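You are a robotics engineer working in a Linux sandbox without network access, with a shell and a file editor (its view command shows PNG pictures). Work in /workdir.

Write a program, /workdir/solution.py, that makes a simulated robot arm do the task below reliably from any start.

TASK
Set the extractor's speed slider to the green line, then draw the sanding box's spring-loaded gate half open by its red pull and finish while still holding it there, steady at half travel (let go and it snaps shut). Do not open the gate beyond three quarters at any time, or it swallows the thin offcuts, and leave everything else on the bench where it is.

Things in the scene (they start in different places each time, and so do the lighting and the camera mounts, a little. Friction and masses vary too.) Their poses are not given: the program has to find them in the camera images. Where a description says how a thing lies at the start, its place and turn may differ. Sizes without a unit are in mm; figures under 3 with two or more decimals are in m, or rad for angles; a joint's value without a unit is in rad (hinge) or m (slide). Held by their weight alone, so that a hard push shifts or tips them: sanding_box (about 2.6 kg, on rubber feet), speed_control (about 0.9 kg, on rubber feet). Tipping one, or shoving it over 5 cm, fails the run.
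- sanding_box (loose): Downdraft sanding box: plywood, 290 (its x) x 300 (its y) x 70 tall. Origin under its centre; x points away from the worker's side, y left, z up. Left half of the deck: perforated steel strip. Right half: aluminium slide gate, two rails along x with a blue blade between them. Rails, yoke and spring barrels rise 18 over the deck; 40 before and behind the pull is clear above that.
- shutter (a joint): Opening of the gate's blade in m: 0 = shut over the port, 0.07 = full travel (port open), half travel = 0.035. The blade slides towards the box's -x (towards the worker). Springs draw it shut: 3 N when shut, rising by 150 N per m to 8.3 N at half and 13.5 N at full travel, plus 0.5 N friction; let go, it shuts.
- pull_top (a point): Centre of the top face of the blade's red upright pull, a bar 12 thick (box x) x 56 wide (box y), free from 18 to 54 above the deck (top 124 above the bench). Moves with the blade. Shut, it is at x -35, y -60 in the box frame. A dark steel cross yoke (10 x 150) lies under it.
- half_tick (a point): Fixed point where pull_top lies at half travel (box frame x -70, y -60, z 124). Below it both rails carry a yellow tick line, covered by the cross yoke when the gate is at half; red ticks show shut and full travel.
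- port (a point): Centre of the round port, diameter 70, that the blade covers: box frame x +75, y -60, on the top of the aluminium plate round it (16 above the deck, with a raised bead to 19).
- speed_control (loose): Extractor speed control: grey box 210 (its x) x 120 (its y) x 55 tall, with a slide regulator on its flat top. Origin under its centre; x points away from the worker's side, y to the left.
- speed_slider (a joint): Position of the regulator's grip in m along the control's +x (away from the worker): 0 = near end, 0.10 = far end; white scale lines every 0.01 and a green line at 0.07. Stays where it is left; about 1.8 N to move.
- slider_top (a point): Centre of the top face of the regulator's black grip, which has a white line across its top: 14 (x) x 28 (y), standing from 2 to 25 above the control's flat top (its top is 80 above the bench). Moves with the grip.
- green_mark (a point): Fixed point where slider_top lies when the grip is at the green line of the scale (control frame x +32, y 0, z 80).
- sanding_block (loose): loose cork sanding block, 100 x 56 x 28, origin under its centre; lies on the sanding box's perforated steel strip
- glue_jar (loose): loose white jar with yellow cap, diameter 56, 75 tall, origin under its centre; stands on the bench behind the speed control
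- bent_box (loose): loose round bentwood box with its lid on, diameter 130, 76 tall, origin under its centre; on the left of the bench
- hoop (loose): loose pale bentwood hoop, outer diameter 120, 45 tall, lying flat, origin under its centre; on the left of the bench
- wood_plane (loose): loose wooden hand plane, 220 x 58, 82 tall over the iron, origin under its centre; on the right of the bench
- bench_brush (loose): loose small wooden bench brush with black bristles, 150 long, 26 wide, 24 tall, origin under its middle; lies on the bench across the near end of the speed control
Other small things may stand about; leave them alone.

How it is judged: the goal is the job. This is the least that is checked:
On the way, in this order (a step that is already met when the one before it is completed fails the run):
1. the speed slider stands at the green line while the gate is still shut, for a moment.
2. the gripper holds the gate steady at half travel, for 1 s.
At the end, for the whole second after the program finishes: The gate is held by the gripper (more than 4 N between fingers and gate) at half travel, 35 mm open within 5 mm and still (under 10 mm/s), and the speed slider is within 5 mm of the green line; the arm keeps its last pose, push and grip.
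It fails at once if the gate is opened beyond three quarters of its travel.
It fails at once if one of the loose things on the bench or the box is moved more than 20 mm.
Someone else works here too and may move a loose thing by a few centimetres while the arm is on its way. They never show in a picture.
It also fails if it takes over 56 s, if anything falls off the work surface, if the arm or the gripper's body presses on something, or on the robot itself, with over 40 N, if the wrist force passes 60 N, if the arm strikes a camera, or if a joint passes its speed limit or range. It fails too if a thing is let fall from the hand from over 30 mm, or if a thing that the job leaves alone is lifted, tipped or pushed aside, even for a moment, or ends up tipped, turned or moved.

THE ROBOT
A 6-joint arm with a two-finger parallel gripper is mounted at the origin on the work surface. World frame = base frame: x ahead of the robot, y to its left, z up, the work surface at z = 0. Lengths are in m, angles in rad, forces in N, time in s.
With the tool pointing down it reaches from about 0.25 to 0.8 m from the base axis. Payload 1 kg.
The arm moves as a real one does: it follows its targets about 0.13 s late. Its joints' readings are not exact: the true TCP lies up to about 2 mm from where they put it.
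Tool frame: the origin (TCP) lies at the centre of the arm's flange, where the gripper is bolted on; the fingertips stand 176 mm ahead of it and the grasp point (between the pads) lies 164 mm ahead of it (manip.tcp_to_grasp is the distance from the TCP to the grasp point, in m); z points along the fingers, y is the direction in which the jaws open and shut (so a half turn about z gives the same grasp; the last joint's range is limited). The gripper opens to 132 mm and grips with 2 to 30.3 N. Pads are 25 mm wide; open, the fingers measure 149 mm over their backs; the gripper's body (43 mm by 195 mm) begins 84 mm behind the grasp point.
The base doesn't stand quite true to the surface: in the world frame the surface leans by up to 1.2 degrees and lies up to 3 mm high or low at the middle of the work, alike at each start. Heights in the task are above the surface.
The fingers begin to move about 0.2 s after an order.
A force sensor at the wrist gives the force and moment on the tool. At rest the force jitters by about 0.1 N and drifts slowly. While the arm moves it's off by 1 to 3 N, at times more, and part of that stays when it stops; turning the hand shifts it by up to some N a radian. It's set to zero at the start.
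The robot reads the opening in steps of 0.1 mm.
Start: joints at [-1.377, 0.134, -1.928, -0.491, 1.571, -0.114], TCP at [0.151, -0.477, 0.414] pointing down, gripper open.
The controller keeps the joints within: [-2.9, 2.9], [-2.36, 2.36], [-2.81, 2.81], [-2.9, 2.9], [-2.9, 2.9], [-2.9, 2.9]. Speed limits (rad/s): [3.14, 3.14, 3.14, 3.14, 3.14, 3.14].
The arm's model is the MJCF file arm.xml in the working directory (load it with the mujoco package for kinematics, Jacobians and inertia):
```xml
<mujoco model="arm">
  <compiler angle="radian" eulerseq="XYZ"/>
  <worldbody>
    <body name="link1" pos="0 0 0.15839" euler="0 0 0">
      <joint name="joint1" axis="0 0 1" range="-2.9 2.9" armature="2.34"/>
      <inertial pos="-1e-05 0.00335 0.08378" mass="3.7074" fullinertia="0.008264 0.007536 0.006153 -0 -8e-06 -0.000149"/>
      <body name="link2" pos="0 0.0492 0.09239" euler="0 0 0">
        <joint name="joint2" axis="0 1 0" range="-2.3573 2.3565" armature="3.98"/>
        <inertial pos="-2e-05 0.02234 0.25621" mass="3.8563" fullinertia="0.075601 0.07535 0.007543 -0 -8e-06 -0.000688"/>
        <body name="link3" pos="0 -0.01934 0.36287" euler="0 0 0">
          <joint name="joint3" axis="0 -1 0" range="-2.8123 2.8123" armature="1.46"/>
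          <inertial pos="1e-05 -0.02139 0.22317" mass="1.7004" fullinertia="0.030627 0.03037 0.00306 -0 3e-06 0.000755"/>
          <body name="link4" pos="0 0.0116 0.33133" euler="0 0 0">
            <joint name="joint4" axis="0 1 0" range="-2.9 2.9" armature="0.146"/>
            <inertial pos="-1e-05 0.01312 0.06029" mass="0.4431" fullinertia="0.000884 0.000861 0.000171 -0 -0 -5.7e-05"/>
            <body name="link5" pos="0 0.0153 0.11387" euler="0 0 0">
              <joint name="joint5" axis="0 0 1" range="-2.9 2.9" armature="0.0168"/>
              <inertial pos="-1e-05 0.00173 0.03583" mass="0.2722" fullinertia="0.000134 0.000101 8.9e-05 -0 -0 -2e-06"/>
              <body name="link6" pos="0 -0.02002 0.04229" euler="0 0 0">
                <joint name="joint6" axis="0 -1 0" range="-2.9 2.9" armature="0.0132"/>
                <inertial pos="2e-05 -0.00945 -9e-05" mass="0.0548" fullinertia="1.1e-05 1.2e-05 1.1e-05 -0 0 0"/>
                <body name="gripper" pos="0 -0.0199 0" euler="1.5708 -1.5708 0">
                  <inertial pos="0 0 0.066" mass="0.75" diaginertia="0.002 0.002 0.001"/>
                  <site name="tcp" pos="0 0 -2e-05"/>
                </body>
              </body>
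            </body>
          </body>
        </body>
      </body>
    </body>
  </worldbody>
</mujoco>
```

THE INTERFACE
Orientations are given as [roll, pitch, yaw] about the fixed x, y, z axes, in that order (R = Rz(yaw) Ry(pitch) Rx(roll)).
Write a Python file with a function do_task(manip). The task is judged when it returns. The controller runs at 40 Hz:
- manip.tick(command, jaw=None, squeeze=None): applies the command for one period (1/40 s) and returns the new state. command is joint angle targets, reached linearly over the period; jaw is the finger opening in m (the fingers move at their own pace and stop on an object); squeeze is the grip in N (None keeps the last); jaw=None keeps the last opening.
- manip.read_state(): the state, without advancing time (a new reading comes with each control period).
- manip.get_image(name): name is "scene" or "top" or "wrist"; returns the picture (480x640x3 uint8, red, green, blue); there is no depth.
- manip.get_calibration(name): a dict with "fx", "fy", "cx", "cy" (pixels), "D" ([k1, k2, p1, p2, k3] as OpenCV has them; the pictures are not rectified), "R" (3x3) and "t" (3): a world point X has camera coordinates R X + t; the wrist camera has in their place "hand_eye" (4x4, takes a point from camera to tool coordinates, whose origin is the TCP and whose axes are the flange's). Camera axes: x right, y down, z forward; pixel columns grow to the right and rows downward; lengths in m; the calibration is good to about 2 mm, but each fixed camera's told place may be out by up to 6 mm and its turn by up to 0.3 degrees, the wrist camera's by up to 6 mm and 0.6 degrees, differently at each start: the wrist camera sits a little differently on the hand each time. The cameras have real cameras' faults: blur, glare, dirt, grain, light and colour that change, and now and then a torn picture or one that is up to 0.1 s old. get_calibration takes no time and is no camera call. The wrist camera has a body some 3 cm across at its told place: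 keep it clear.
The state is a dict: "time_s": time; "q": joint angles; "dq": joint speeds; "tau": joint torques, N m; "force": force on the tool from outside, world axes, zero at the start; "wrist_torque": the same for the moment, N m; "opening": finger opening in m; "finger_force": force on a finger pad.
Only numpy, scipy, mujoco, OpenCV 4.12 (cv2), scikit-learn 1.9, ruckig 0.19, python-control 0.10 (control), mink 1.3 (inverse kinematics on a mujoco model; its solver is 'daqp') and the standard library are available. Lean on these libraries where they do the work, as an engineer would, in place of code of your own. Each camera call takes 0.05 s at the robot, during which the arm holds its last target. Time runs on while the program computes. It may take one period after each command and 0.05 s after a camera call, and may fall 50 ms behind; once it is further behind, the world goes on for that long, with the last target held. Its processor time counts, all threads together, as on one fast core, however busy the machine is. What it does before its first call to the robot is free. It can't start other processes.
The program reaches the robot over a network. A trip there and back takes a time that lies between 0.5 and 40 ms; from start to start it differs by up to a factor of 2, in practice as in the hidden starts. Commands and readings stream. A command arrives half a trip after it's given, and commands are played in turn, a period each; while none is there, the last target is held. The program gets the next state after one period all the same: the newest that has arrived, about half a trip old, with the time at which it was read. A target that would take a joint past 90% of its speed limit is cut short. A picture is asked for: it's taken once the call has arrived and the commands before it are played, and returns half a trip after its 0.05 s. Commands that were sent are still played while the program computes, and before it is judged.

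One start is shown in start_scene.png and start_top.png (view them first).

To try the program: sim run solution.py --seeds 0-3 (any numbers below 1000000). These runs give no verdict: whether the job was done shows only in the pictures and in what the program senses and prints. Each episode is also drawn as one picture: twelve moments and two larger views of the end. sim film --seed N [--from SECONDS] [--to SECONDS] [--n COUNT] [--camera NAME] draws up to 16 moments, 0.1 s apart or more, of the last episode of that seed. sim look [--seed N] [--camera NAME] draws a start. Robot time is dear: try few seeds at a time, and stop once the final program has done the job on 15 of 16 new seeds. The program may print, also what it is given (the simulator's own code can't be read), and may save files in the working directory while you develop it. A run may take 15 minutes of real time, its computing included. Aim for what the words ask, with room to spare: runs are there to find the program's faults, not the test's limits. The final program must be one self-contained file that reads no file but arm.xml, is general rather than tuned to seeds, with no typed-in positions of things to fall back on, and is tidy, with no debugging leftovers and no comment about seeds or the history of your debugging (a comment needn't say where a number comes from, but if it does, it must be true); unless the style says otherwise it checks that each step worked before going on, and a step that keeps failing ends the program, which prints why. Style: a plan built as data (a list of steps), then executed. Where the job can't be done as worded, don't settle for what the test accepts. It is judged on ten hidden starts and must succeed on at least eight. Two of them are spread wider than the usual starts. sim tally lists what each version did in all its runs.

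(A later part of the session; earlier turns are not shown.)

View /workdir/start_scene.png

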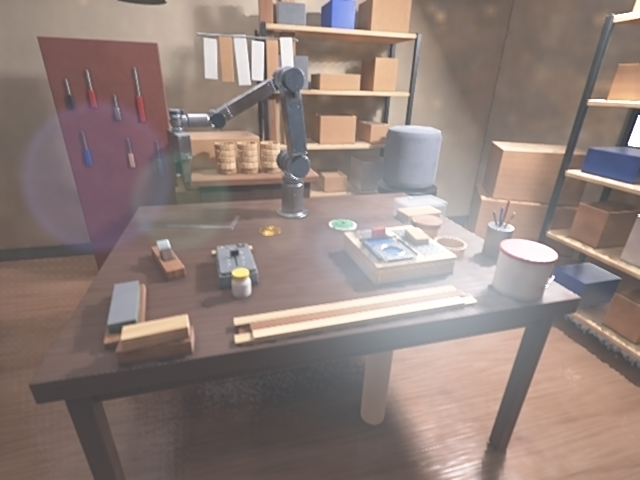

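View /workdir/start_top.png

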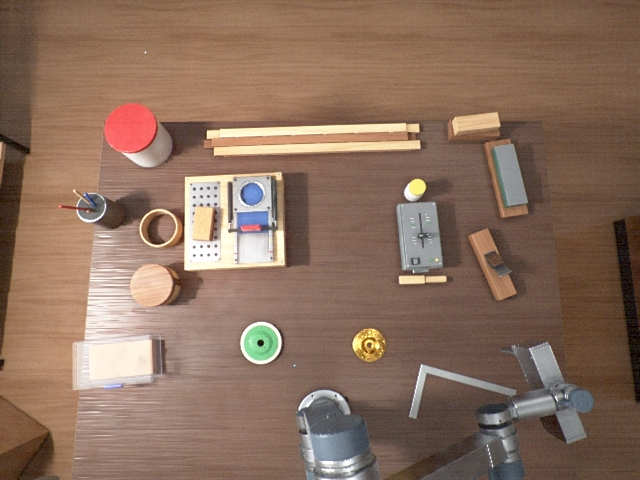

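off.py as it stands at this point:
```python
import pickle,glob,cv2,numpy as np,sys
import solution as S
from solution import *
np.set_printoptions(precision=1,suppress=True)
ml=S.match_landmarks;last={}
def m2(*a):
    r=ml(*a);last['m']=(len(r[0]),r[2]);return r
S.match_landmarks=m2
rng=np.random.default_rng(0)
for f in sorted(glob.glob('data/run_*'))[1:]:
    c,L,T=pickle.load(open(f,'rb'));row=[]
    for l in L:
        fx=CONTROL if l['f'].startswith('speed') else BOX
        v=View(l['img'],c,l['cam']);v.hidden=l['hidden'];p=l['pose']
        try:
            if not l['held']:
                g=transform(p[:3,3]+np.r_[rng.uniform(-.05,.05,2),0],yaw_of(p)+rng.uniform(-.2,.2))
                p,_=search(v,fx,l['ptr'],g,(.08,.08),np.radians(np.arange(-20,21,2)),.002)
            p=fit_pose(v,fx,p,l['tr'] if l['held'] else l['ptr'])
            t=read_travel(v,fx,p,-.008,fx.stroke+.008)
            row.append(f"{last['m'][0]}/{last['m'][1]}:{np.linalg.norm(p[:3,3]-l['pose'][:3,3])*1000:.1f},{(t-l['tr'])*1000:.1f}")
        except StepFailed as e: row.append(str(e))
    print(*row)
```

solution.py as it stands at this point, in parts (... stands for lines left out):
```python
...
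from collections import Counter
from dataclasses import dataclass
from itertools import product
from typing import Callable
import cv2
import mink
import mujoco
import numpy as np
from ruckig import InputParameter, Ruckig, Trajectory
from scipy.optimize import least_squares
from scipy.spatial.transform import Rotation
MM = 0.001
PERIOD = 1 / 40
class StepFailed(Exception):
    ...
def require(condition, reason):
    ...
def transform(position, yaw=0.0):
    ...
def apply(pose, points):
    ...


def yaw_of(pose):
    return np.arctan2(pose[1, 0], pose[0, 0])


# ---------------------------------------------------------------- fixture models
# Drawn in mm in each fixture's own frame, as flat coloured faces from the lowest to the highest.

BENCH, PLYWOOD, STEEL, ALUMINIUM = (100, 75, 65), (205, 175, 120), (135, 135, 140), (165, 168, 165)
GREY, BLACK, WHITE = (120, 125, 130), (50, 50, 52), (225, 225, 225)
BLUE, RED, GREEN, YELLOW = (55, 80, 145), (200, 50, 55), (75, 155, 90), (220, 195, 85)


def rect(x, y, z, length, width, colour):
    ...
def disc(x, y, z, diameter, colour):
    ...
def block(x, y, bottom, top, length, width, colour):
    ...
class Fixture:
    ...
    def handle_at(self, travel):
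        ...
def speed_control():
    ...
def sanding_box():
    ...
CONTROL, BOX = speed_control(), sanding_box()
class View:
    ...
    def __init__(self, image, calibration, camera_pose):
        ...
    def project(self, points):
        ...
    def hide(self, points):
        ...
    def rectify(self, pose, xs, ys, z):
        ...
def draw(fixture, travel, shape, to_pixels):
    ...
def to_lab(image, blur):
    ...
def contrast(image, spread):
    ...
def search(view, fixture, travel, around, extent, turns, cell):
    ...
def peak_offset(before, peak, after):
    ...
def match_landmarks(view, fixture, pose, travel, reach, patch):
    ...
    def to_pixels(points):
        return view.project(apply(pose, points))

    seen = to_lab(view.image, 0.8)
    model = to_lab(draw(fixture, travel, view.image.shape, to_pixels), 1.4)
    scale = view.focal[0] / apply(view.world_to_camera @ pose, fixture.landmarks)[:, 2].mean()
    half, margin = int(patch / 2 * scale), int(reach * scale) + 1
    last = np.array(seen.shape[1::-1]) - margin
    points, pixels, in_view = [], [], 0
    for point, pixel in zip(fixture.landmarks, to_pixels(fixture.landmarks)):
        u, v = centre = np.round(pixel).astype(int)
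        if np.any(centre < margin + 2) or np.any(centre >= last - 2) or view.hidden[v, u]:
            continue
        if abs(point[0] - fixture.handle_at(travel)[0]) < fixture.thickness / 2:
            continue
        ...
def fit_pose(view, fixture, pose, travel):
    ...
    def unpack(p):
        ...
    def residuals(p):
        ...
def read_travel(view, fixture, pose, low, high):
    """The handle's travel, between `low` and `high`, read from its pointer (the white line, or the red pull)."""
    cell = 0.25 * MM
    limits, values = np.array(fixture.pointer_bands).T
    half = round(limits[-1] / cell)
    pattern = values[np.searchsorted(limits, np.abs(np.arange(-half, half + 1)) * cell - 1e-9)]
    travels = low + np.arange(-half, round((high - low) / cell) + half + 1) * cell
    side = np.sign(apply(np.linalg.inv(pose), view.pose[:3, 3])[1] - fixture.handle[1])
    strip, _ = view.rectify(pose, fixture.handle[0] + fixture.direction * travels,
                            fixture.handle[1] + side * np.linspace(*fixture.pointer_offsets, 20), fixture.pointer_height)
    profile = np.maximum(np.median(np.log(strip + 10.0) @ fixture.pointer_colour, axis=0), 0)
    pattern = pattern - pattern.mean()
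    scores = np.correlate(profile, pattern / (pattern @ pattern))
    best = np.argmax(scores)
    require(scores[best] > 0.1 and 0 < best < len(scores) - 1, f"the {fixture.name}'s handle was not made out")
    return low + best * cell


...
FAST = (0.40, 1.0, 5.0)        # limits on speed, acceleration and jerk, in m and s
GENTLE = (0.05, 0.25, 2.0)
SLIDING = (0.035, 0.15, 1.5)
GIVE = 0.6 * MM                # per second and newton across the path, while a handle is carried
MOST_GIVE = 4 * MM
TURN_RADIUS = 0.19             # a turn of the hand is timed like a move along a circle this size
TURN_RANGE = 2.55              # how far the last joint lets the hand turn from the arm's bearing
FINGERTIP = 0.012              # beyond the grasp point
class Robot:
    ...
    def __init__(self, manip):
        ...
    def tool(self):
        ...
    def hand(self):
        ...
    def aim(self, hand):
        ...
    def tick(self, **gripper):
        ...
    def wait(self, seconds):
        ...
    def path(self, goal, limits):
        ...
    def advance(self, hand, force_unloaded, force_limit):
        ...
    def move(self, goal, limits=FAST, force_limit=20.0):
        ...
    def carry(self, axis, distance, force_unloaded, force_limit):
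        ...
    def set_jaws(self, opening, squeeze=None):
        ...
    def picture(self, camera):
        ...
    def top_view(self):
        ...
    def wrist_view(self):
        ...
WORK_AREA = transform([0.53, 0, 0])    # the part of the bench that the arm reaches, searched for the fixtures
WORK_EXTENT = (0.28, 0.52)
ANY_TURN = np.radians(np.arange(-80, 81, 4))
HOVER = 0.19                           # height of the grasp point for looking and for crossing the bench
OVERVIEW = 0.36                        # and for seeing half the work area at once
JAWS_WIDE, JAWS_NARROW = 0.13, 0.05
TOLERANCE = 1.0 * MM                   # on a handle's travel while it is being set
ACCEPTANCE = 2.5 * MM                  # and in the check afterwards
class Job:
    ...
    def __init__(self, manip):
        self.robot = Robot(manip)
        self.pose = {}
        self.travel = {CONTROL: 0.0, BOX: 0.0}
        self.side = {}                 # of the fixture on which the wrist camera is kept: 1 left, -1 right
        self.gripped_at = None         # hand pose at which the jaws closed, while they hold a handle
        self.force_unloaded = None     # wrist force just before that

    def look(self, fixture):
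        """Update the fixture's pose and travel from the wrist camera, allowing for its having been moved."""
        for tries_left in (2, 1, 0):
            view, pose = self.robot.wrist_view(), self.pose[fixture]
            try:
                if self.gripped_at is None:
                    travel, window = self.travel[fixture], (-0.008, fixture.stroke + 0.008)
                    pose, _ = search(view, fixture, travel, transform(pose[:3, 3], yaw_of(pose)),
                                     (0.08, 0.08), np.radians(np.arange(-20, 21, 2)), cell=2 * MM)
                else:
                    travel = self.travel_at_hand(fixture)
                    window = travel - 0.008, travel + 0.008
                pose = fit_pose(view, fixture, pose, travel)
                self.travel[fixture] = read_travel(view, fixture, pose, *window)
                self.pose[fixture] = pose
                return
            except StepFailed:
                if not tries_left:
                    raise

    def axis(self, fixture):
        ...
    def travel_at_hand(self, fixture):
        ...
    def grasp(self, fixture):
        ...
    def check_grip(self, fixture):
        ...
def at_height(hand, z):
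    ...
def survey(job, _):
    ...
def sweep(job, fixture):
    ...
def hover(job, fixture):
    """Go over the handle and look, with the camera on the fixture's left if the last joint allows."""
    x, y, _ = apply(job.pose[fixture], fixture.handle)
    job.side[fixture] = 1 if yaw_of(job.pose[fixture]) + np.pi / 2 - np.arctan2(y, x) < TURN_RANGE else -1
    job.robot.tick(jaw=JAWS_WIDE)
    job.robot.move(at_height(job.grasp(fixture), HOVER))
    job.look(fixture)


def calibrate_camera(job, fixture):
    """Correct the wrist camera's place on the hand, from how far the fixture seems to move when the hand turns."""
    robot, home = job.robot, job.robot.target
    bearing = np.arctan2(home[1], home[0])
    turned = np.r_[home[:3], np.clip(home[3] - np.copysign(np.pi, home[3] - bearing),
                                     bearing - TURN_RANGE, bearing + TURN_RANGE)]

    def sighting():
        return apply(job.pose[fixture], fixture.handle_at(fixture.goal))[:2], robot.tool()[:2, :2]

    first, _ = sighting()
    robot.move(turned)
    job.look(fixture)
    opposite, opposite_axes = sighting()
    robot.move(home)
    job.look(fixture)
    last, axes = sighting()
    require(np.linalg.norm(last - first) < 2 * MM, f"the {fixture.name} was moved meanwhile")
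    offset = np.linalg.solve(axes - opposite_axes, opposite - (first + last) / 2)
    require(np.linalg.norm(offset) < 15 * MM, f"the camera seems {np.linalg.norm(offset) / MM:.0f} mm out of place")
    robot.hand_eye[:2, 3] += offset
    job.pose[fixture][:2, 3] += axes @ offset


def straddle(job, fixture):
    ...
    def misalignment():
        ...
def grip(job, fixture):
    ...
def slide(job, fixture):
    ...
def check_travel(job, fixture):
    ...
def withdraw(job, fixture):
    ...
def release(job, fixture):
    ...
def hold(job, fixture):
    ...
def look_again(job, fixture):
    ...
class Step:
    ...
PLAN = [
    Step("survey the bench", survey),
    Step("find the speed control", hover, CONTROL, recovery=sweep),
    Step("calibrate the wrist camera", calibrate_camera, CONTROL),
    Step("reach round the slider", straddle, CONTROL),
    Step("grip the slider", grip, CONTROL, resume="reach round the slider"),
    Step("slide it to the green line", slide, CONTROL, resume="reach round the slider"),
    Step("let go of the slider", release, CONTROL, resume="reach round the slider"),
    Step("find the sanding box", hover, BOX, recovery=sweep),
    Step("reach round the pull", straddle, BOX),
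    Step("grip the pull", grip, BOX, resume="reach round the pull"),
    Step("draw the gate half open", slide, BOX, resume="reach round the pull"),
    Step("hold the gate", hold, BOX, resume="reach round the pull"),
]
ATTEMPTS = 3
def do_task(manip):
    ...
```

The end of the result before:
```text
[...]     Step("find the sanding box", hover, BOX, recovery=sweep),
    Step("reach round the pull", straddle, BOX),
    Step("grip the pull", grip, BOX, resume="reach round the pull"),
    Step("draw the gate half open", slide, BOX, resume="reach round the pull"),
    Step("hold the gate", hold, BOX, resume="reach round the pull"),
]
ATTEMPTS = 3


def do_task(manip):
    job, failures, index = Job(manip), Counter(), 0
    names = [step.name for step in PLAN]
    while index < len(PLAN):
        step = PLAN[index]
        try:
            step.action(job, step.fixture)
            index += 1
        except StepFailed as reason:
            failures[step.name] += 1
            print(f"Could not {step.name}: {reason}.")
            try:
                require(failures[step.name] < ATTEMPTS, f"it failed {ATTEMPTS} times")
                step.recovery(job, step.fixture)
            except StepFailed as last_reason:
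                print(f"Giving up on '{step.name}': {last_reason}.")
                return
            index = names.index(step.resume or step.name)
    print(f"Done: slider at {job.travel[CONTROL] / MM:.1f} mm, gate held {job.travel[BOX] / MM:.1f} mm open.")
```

```bash
cd /workdir; python3 off.py; cat > off3.py <<'E'
import pickle,glob,numpy as np,types,sys
src=open('solution.py').read().replace("    best = np.argmax(scores)\n","    best = np.argmax(scores); globals()['SC']=(scores[best],scores[np.abs(np.arange(len(scores))-best)>16].max())\n")
S=types.ModuleType('S');sys.modules['S']=S;exec(src,S.__dict__)
for f in sorted(glob.glob('data/run_*'))[1:]:
    c,L,T=pickle.load(open(f,'rb'));r=[]
    for l in L:
        if not l['ok']: continue
        fx=S.CONTROL if l['f'].startswith('speed') else S.BOX
        v=S.View(l['img'],c,l['cam']);S.read_travel(v,fx,l['pose'],-.008,fx.stroke+.008);r.append('%.2f/%.2f'%S.SC)
    print(*r)
E
python3 off3.py
```

```text
21/23:0.5,0.0 24/25:0.3,0.3 22/24:0.2,0.0 19/21:0.1,0.0 18/19:0.2,-0.3 18/18:0.3,0.1 25/25:0.2,0.0 32/36:0.4,0.0 24/25:0.3,0.0 20/21:1.8,0.0 19/20:1.5,-0.6 17/18:2.1,-0.2 17/18:2.0,-0.5
23/24:0.1,0.0 23/23:0.0,0.0 23/23:0.1,-0.3 18/18:0.5,0.3 18/18:0.8,0.0 20/20:0.3,0.4 24/25:0.3,0.3 26/28:0.0,-0.3 25/25:0.3,0.0 17/17:1.2,-0.8 20/21:0.7,-0.7 20/21:0.7,-0.6 20/21:0.8,-0.6
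23/24:0.2,0.0 22/23:0.1,0.0 23/23:0.1,0.0 18/19:0.3,0.0 17/19:0.1,0.0 20/20:0.2,0.1 20/20:0.6,0.4 24/25:0.2,0.0 31/40:0.2,-0.5 23/27:0.4,-0.5 19/20:0.7,0.0 17/21:0.4,-0.4 17/21:0.4,-0.5
21/23:0.3,0.0 22/23:0.1,0.0 22/22:0.3,0.0 20/20:0.2,0.3 17/18:0.2,0.3 20/20:0.3,0.3 25/25:0.2,0.0 29/37:0.6,-0.5 21/26:0.2,0.0 15/19:0.9,-1.0 14/21:0.5,-0.5 13/21:0.5,-0.2 13/21:0.7,-0.4
20/24:0.1,0.0 22/25:0.2,0.0 22/25:0.1,0.0 19/21:0.1,0.0 17/19:0.1,0.3 19/19:0.3,0.3 19/20:0.5,0.1 23/25:0.1,0.0 28/29:0.1,-0.3 24/25:0.2,-0.3 17/18:1.0,-0.8 17/21:1.0,-0.2 17/20:1.2,-0.0 16/20:1.2,-0.3
20/24:0.1,0.0 22/25:0.2,0.0 22/25:0.2,0.0 19/21:0.1,0.0 17/19:0.1,0.0 19/20:0.3,-0.1 23/25:0.2,0.0 28/29:0.1,-0.3 23/25:0.2,0.0 16/18:0.1,-0.3 18/21:0.3,-0.0 18/21:0.3,0.1
21/23:0.3,0.0 23/23:0.1,0.0 22/22:0.3,0.0 19/20:0.2,0.3 17/18:0.1,0.3 19/19:0.3,0.2 25/25:0.3,0.0 29/37:0.4,-0.5 23/26:0.1,0.0 16/19:0.2,0.3 14/21:0.4,-0.3 14/21:0.6,-0.1 14/21:0.6,-0.4
only 0 markings of the speed control were found 18/23:0.2,0.0 22/23:0.1,0.3 19/22:0.2,0.0 19/20:0.2,0.0 16/18:0.1,0.3 20/20:0.3,0.1 24/25:0.2,0.0 only 2 markings of the sanding box were found 29/31:0.4,-0.3 25/27:0.2,-0.3 17/19:0.2,-0.3 15/21:0.2,-0.2 16/21:0.2,-0.3 17/21:0.3,-0.2
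20/24:0.1,-0.3 23/23:0.1,0.0 22/23:0.1,0.0 20/21:0.2,0.3 19/19:0.1,0.0 17/17:0.2,0.0 18/18:0.1,0.1 25/25:0.2,0.0 28/35:0.1,-0.3 15/24:0.8,0.0 16/22:0.1,0.3 10/12:3.1,-0.3 11/13:0.9,0.6 11/13:1.1,0.9 11/13:0.9,0.4 29/35:0.2,-0.3 15/21:0.2,0.0 10/12:1.7,-0.3 11/13:0.8,0.7 11/13:1.0,0.9 11/13:0.7,0.4
0.70/0.09 0.59/0.11 0.70/0.09 0.80/0.43 0.91/0.62 0.99/0.52 0.74/0.25 0.95/0.43 0.97/0.43 1.03/0.44 1.00/0.43 1.00/0.43 1.00/0.44
0.75/0.23 0.73/0.22 0.75/0.23 0.84/0.22 0.89/0.26 1.02/0.35 0.75/0.16 0.99/0.45 1.02/0.44 1.05/0.45 1.04/0.43 1.04/0.44 1.04/0.44
0.57/0.09 0.63/0.14 0.57/0.10 0.79/0.18 0.82/0.63 1.11/0.51 1.08/0.42 0.67/0.12 0.73/0.31 0.88/0.38 0.94/0.38 0.94/0.43 0.94/0.43
0.73/0.19 0.72/0.18 0.73/0.19 0.86/0.23 0.93/0.29 0.89/0.22 0.76/0.18 0.82/0.37 0.82/0.36 0.86/0.38 0.85/0.40 0.85/0.37 0.85/0.39
0.67/0.14 0.58/0.09 0.65/0.13 0.67/0.17 0.78/0.35 0.93/0.27 0.94/0.26 0.68/0.15 0.55/0.24 0.77/0.35 0.80/0.34 0.78/0.34 0.77/0.33 0.77/0.34
0.66/0.13 0.58/0.09 0.65/0.13 0.67/0.17 0.79/0.35 0.90/0.19 0.69/0.15 0.55/0.24 0.77/0.32 0.79/0.36 0.77/0.35 0.77/0.35
0.73/0.19 0.72/0.18 0.73/0.19 0.87/0.24 0.93/0.29 0.90/0.22 0.75/0.18 0.81/0.36 0.82/0.36 0.86/0.36 0.85/0.40 0.85/0.38 0.85/0.37
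0.61/0.11 0.51/0.08 0.61/0.11 0.74/0.17 0.78/0.18 0.81/0.15 0.63/0.13 0.50/0.21 0.53/0.23 0.68/0.31 0.56/0.26 0.76/0.33 0.76/0.33
0.69/0.15 0.66/0.15 0.71/0.17 0.71/0.32 0.80/0.17 0.87/0.43 1.08/0.36 0.65/0.20 0.90/0.41 0.51/0.30 0.93/0.40 0.94/0.40 0.92/0.43 0.92/0.42 0.93/0.42 0.92/0.41 0.93/0.41 0.94/0.41 0.92/0.41 0.91/0.40 0.92/0.40
```

```bash
cd /workdir; python3 - <<'E'
s=open('solution.py').read()
def rep(a,b):
    global s
    assert s.count(a)==1,a
    s=s.replace(a,b)
a=s.index("    def look(self, fixture):");b=s.index("                pose = fit_pose(view, fixture, pose, travel)")
s=s[:a]+'''    def look(self, fixture, whole_stroke=False):
        """Update the fixture's pose and travel from the wrist camera, allowing for its having been moved."""
        for tries_left in (2, 1, 0):
            view, pose = self.robot.wrist_view(), self.pose[fixture]
            if self.gripped_at is None:
                travel = self.travel[fixture]
                pose, _ = search(view, fixture, travel, transform(pose[:3, 3], yaw_of(pose)),
                                 (0.08, 0.08), np.radians(np.arange(-20, 21, 2)), cell=2 * MM)
            else:
                travel = self.travel_at_hand(fixture)
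            low, high = (0.0, fixture.stroke) if whole_stroke else (travel, travel)
            try:
'''+s[b:]
rep("read_travel(view, fixture, pose, *window)","read_travel(view, fixture, pose, low - 8 * MM, high + 8 * MM)")
rep("HOVER))\n    job.look(fixture)","HOVER))\n    job.look(fixture, whole_stroke=True)")
rep("scores[best] > 0.1","scores[best] > 0.2")
rep('''    strip, _ = view.rectify(pose, fixture.handle[0] + fixture.direction * travels,
                            fixture.handle[1] + side * np.linspace(*fixture.pointer_offsets, 20), fixture.pointer_height)
''','''    xs = fixture.handle[0] + fixture.direction * travels
    ys = fixture.handle[1] + side * np.linspace(*fixture.pointer_offsets, 20)
    strip, _ = view.rectify(pose, xs, ys, fixture.pointer_height)
''')
rep('''fixture.thickness / 2:
            continue''','''fixture.thickness / 2:
            continue                   # may be covered by the handle or its yoke''')
rep("# Drawn in mm in each fixture's own frame, as flat coloured faces from the lowest to the highest.","# Drawn in mm in each fixture's own frame, as flat coloured faces, later ones covering earlier ones.\n# Sizes that the task does not give were measured in wrist pictures.")
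open('solution.py','w').write(s)
E
sim run solution.py --seeds 100-103
```

```text
seed 100: ran (32.5 s, 3.06 s of it while the program computed)
  peaks (forces smoothed over 0.04 s; joint_speed as a share of its limit): {'wrist_N': 9.08, 'joint_speed': 0.67}
  printed:
    Done: slider at 70.0 mm, gate held 34.9 mm open.
seed 101: ran (32.74 s, 3.02 s of it while the program computed)
  peaks (forces smoothed over 0.04 s; joint_speed as a share of its limit): {'wrist_N': 10.79, 'joint_speed': 0.67}
  printed:
    Done: slider at 70.0 mm, gate held 34.9 mm open.
seed 102: ran (31.22 s, 2.75 s of it while the program computed)
  peaks (forces smoothed over 0.04 s; joint_speed as a share of its limit): {'wrist_N': 9.46, 'joint_speed': 0.67}
  printed:
    Done: slider at 69.9 mm, gate held 35.6 mm open.
seed 103: ran (32.93 s, 3.03 s of it while the program computed)
  peaks (forces smoothed over 0.04 s; joint_speed as a share of its limit): {'wrist_N': 10.15, 'joint_speed': 0.67}
  printed:
    Done: slider at 69.8 mm, gate held 35.0 mm open.
seed 100 drawn, picture: /workdir/pics/film_16_100.png
seed 101 drawn, picture: /workdir/pics/film_16_101.png
seed 102 drawn, picture: /workdir/pics/film_16_102.png
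seed 103 drawn, picture: /workdir/pics/film_16_103.png
4 run
```

```bash
cd /workdir; cat > ends.py <<'E'
import cv2,numpy as np,sys,glob
I=[cv2.imread(sorted(glob.glob(f'pics/film_*_{s}.png'))[-1])[675:] for s in sys.argv[1:]]
I=[np.hstack([i[:,:600],cv2.resize(i[100:370,720:1080],(600,450),interpolation=cv2.INTER_CUBIC)]) for i in I]
cv2.imwrite('m.png',cv2.resize(np.vstack([np.hstack(I[k:k+2]) for k in range(0,len(I),2)]),None,fx=.8,fy=.8,interpolation=cv2.INTER_AREA))
E
sim run solution.py --seeds 104-107 | grep -v drawn; python3 ends.py 100 101 102 103 104 105 106 107
```

View /workdir/m.png

```text
seed 104: ran (33.05 s, 3.25 s of it while the program computed)
  peaks (forces smoothed over 0.04 s; joint_speed as a share of its limit): {'wrist_N': 9.37, 'joint_speed': 0.67}
  printed:
    Done: slider at 70.4 mm, gate held 34.7 mm open.
seed 105: ran (31.06 s, 2.91 s of it while the program computed)
  peaks (forces smoothed over 0.04 s; joint_speed as a share of its limit): {'wrist_N': 9.81, 'joint_speed': 0.67}
  printed:
    Done: slider at 69.7 mm, gate held 34.6 mm open.
seed 106: ran (32.51 s, 3.06 s of it while the program computed)
  peaks (forces smoothed over 0.04 s; joint_speed as a share of its limit): {'wrist_N': 9.04, 'joint_speed': 0.67}
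  printed:
    Done: slider at 69.8 mm, gate held 34.7 mm open.
seed 107: ran (31.76 s, 3.0 s of it while the program computed)
  peaks (forces smoothed over 0.04 s; joint_speed as a share of its limit): {'wrist_N': 10.57, 'joint_speed': 0.67}
  printed:
    Done: slider at 69.6 mm, gate held 34.9 mm open.
4 run
```

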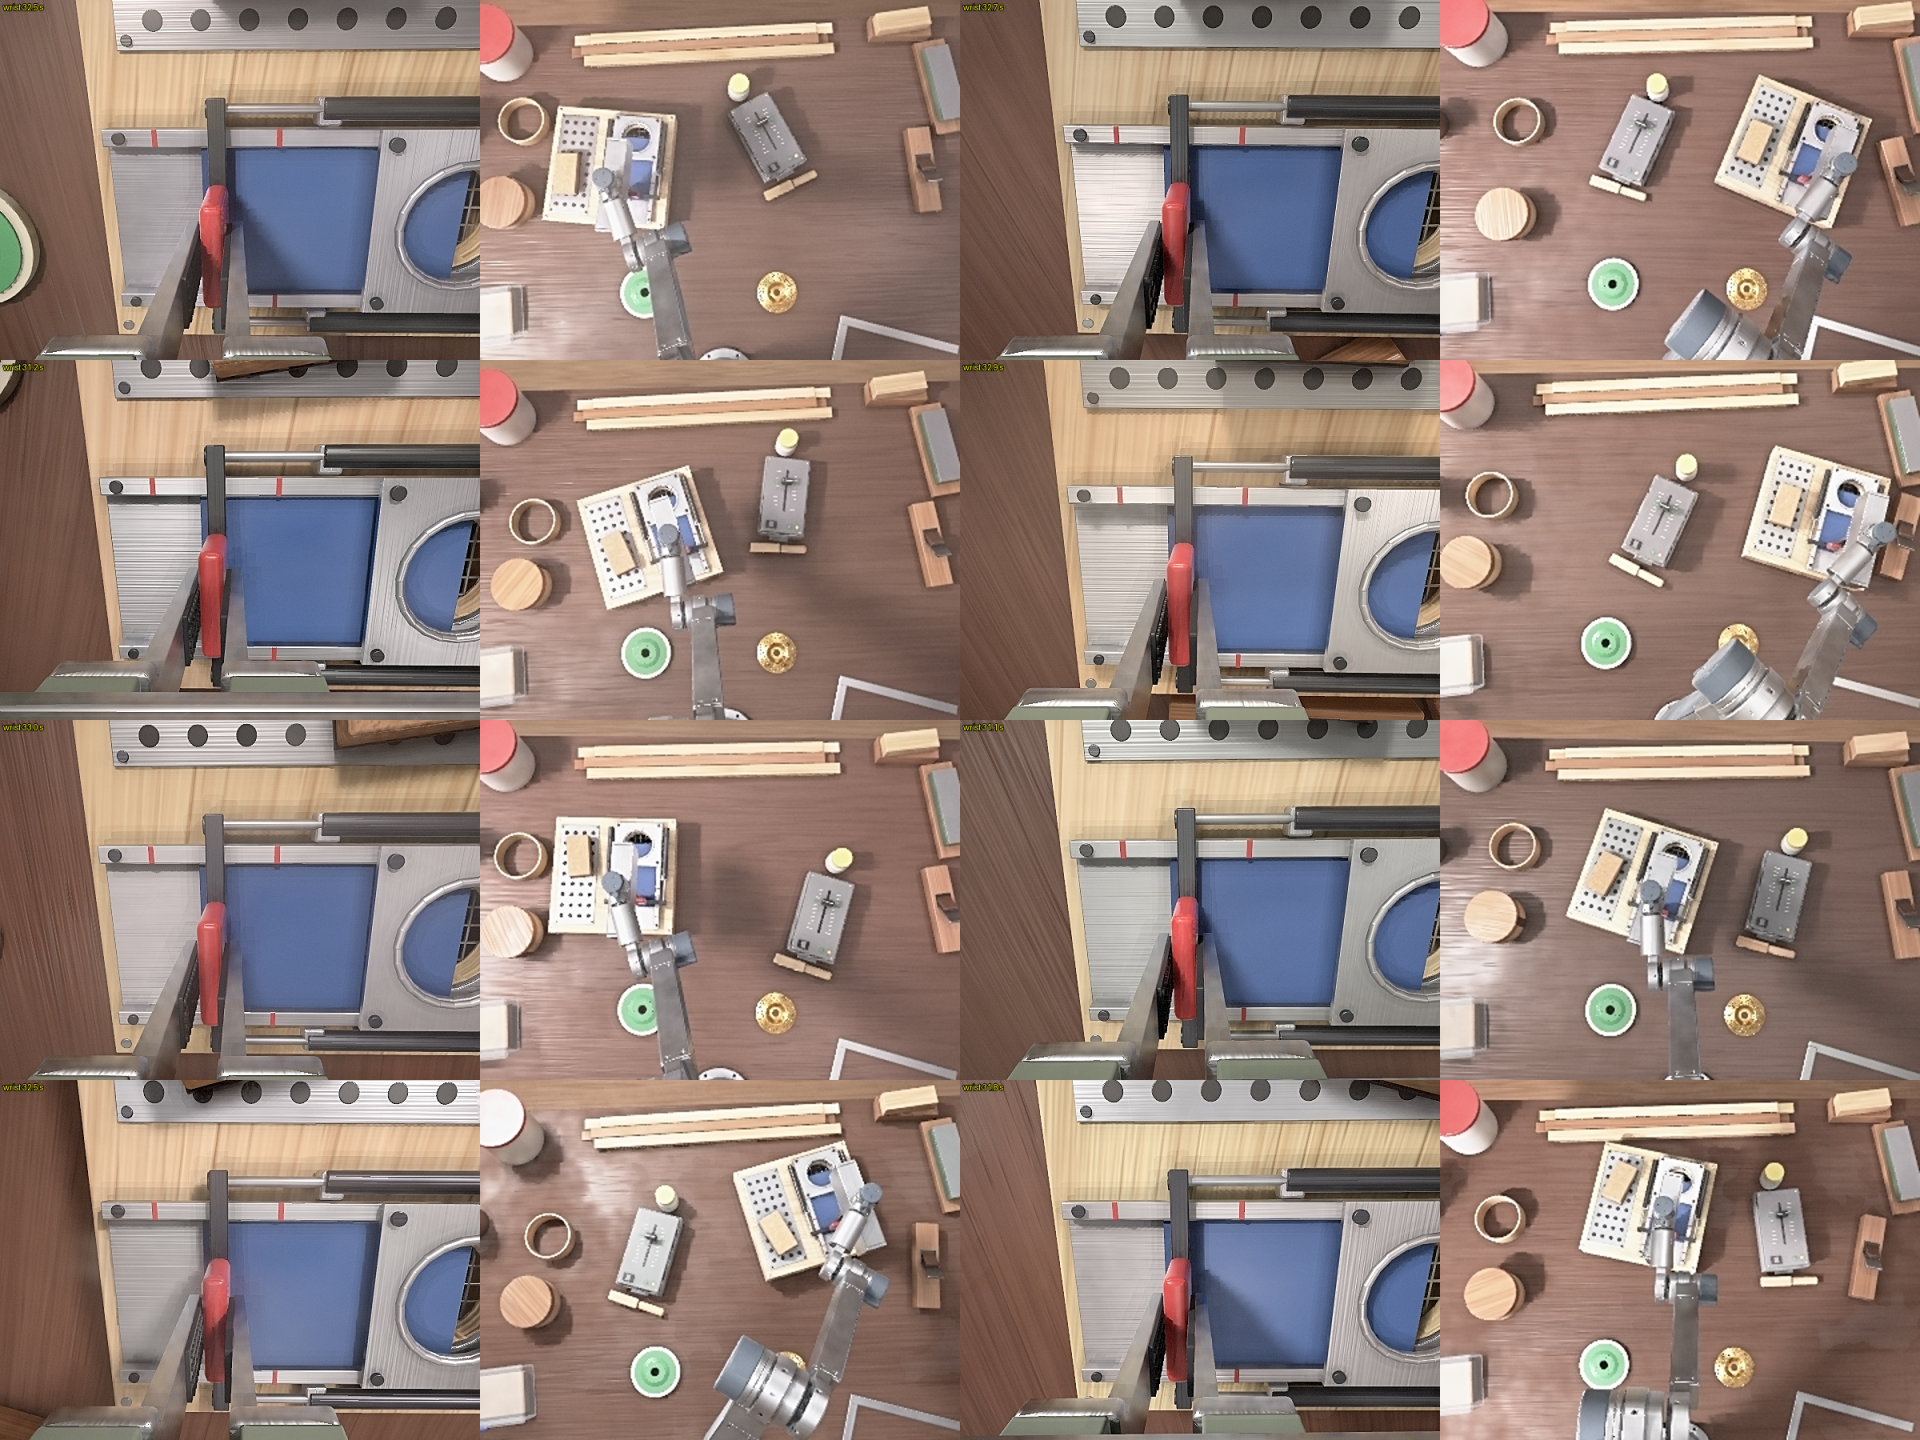

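```bash
cd /workdir; sim run solution.py --seeds 108-111 | grep -v drawn; sim run solution.py --seeds 112-115 | grep -v drawn; python3 ends.py 108 109 110 111 112 113 114 115
```

View /workdir/m.png

```text
seed 108: ran (31.51 s, 2.94 s of it while the program computed)
  peaks (forces smoothed over 0.04 s; joint_speed as a share of its limit): {'wrist_N': 9.38, 'joint_speed': 0.67}
  printed:
    Done: slider at 70.1 mm, gate held 34.4 mm open.
seed 109: ran (31.99 s, 2.86 s of it while the program computed)
  peaks (forces smoothed over 0.04 s; joint_speed as a share of its limit): {'wrist_N': 9.43, 'joint_speed': 0.67}
  printed:
    Done: slider at 69.8 mm, gate held 34.7 mm open.
seed 110: ran (31.52 s, 2.91 s of it while the program computed)
  peaks (forces smoothed over 0.04 s; joint_speed as a share of its limit): {'wrist_N': 10.01, 'joint_speed': 0.67}
  printed:
    Done: slider at 69.6 mm, gate held 34.7 mm open.
seed 111: ran (30.46 s, 2.87 s of it while the program computed)
  peaks (forces smoothed over 0.04 s; joint_speed as a share of its limit): {'wrist_N': 9.57, 'joint_speed': 0.67}
  printed:
    Done: slider at 69.7 mm, gate held 34.1 mm open.
4 run
seed 112: ran (31.67 s, 3.06 s of it while the program computed)
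  peaks (forces smoothed over 0.04 s; joint_speed as a share of its limit): {'wrist_N': 8.98, 'joint_speed': 0.67}
  printed:
    Done: slider at 70.5 mm, gate held 34.6 mm open.
seed 113: ran (31.11 s, 3.1 s of it while the program computed)
  peaks (forces smoothed over 0.04 s; joint_speed as a share of its limit): {'wrist_N': 9.22, 'joint_speed': 0.67}
  printed:
    Done: slider at 69.4 mm, gate held 35.6 mm open.
seed 114: ran (31.65 s, 2.91 s of it while the program computed)
  peaks (forces smoothed over 0.04 s; joint_speed as a share of its limit): {'wrist_N': 9.27, 'joint_speed': 0.67}
  printed:
    Done: slider at 69.2 mm, gate held 34.8 mm open.
seed 115: ran (31.83 s, 2.89 s of it while the program computed)
  peaks (forces smoothed over 0.04 s; joint_speed as a share of its limit): {'wrist_N': 8.97, 'joint_speed': 0.67}
  printed:
    Done: slider at 70.2 mm, gate held 34.6 mm open.
4 run
```

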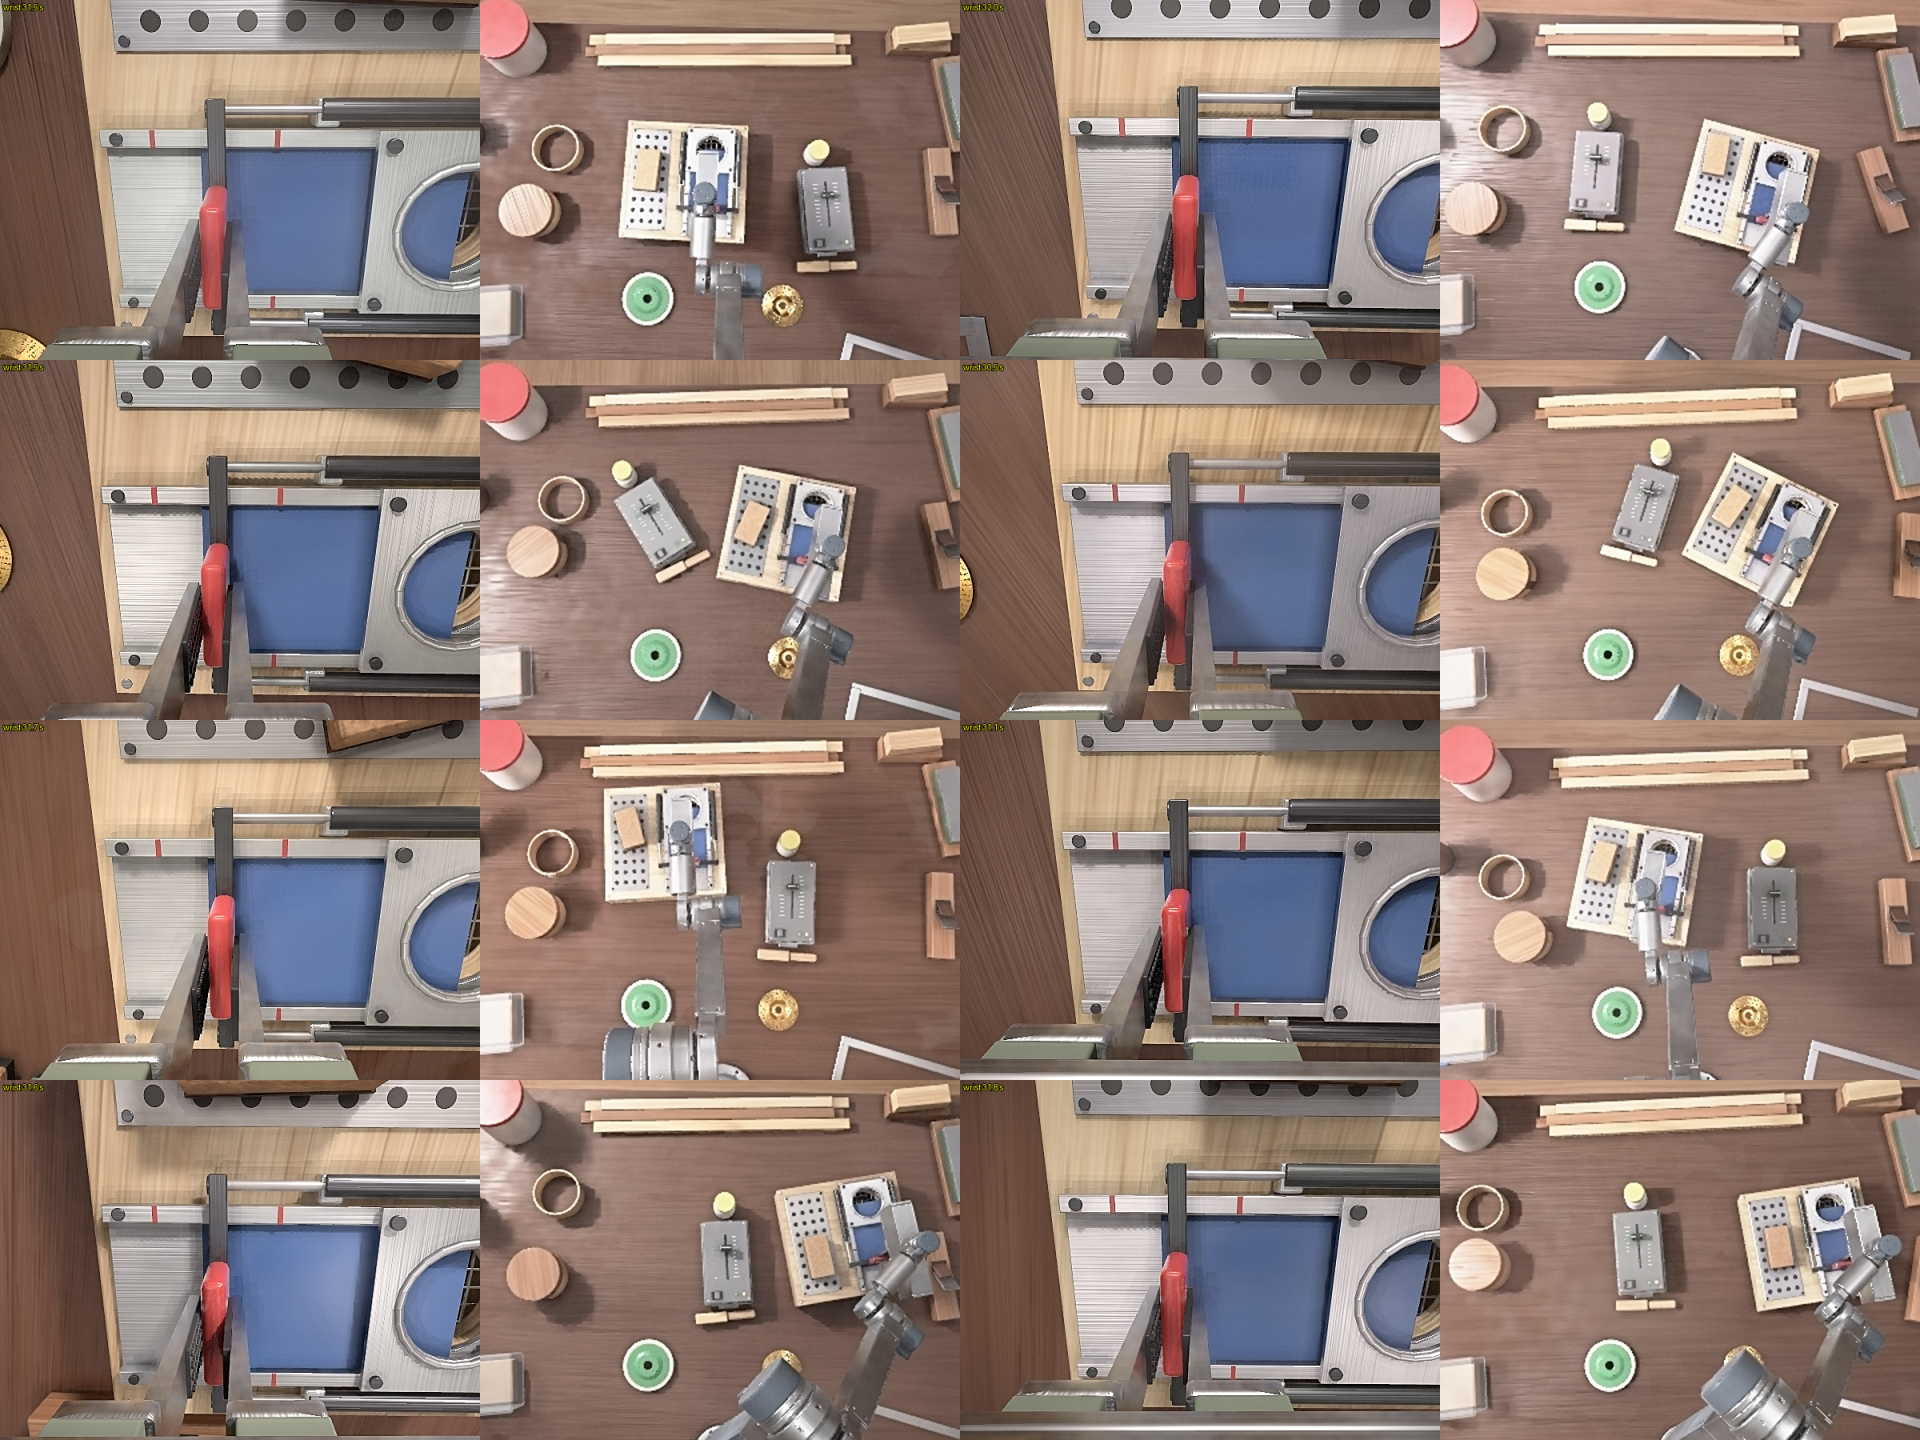

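```bash
cd /workdir; sim tally; grep -n -i -E "seed|debug|pickle|open\(" solution.py; python3 -m pyflakes solution.py; rm -rf probe.py armlib.py t[1-5].py tr.py tail.py dbg.py fa.py fb.py off*.py v.py show.py ends.py m.png m2.png data __pycache__; ls
```

```text
version 1, probe.py: 1 runs, on seeds 1; peak wrist force 0 N, highest fall 0 mm, largest shift of a thing to be left alone 0 mm
version 2, probe.py: 1 runs, on seeds 1; peak wrist force 1 N, highest fall 0 mm, largest shift of a thing to be left alone 0 mm
version 3, dbg.py: 1 runs, on seeds 1; peak wrist force 9 N, highest fall 0 mm, largest shift of a thing to be left alone 0 mm
version 4, dbg.py: 1 runs, on seeds 1; peak wrist force 11 N, highest fall 0 mm, largest shift of a thing to be left alone 0 mm
version 5, dbg.py: 4 runs, on seeds 9,11,13,18; peak wrist force 14 N, highest fall 0 mm, largest shift of a thing to be left alone 2 mm
version 6, dbg.py: 2 runs, on seeds 9,18; peak wrist force 10 N, highest fall 0 mm, largest shift of a thing to be left alone 0 mm
version 7, fa.py: 1 runs, on seeds 2; peak wrist force 9 N, highest fall 0 mm, largest shift of a thing to be left alone 0 mm
version 8, fb.py: 1 runs, on seeds 4; peak wrist force 9 N, highest fall 0 mm, largest shift of a thing to be left alone 0 mm
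version 9, solution.py as it stands: 16 runs, on seeds 100-115; peak wrist force 11 N, highest fall 0 mm, largest shift of a thing to be left alone 0 mm
arm.xml
pics
solution.py
start_scene.png
start_top.png
```

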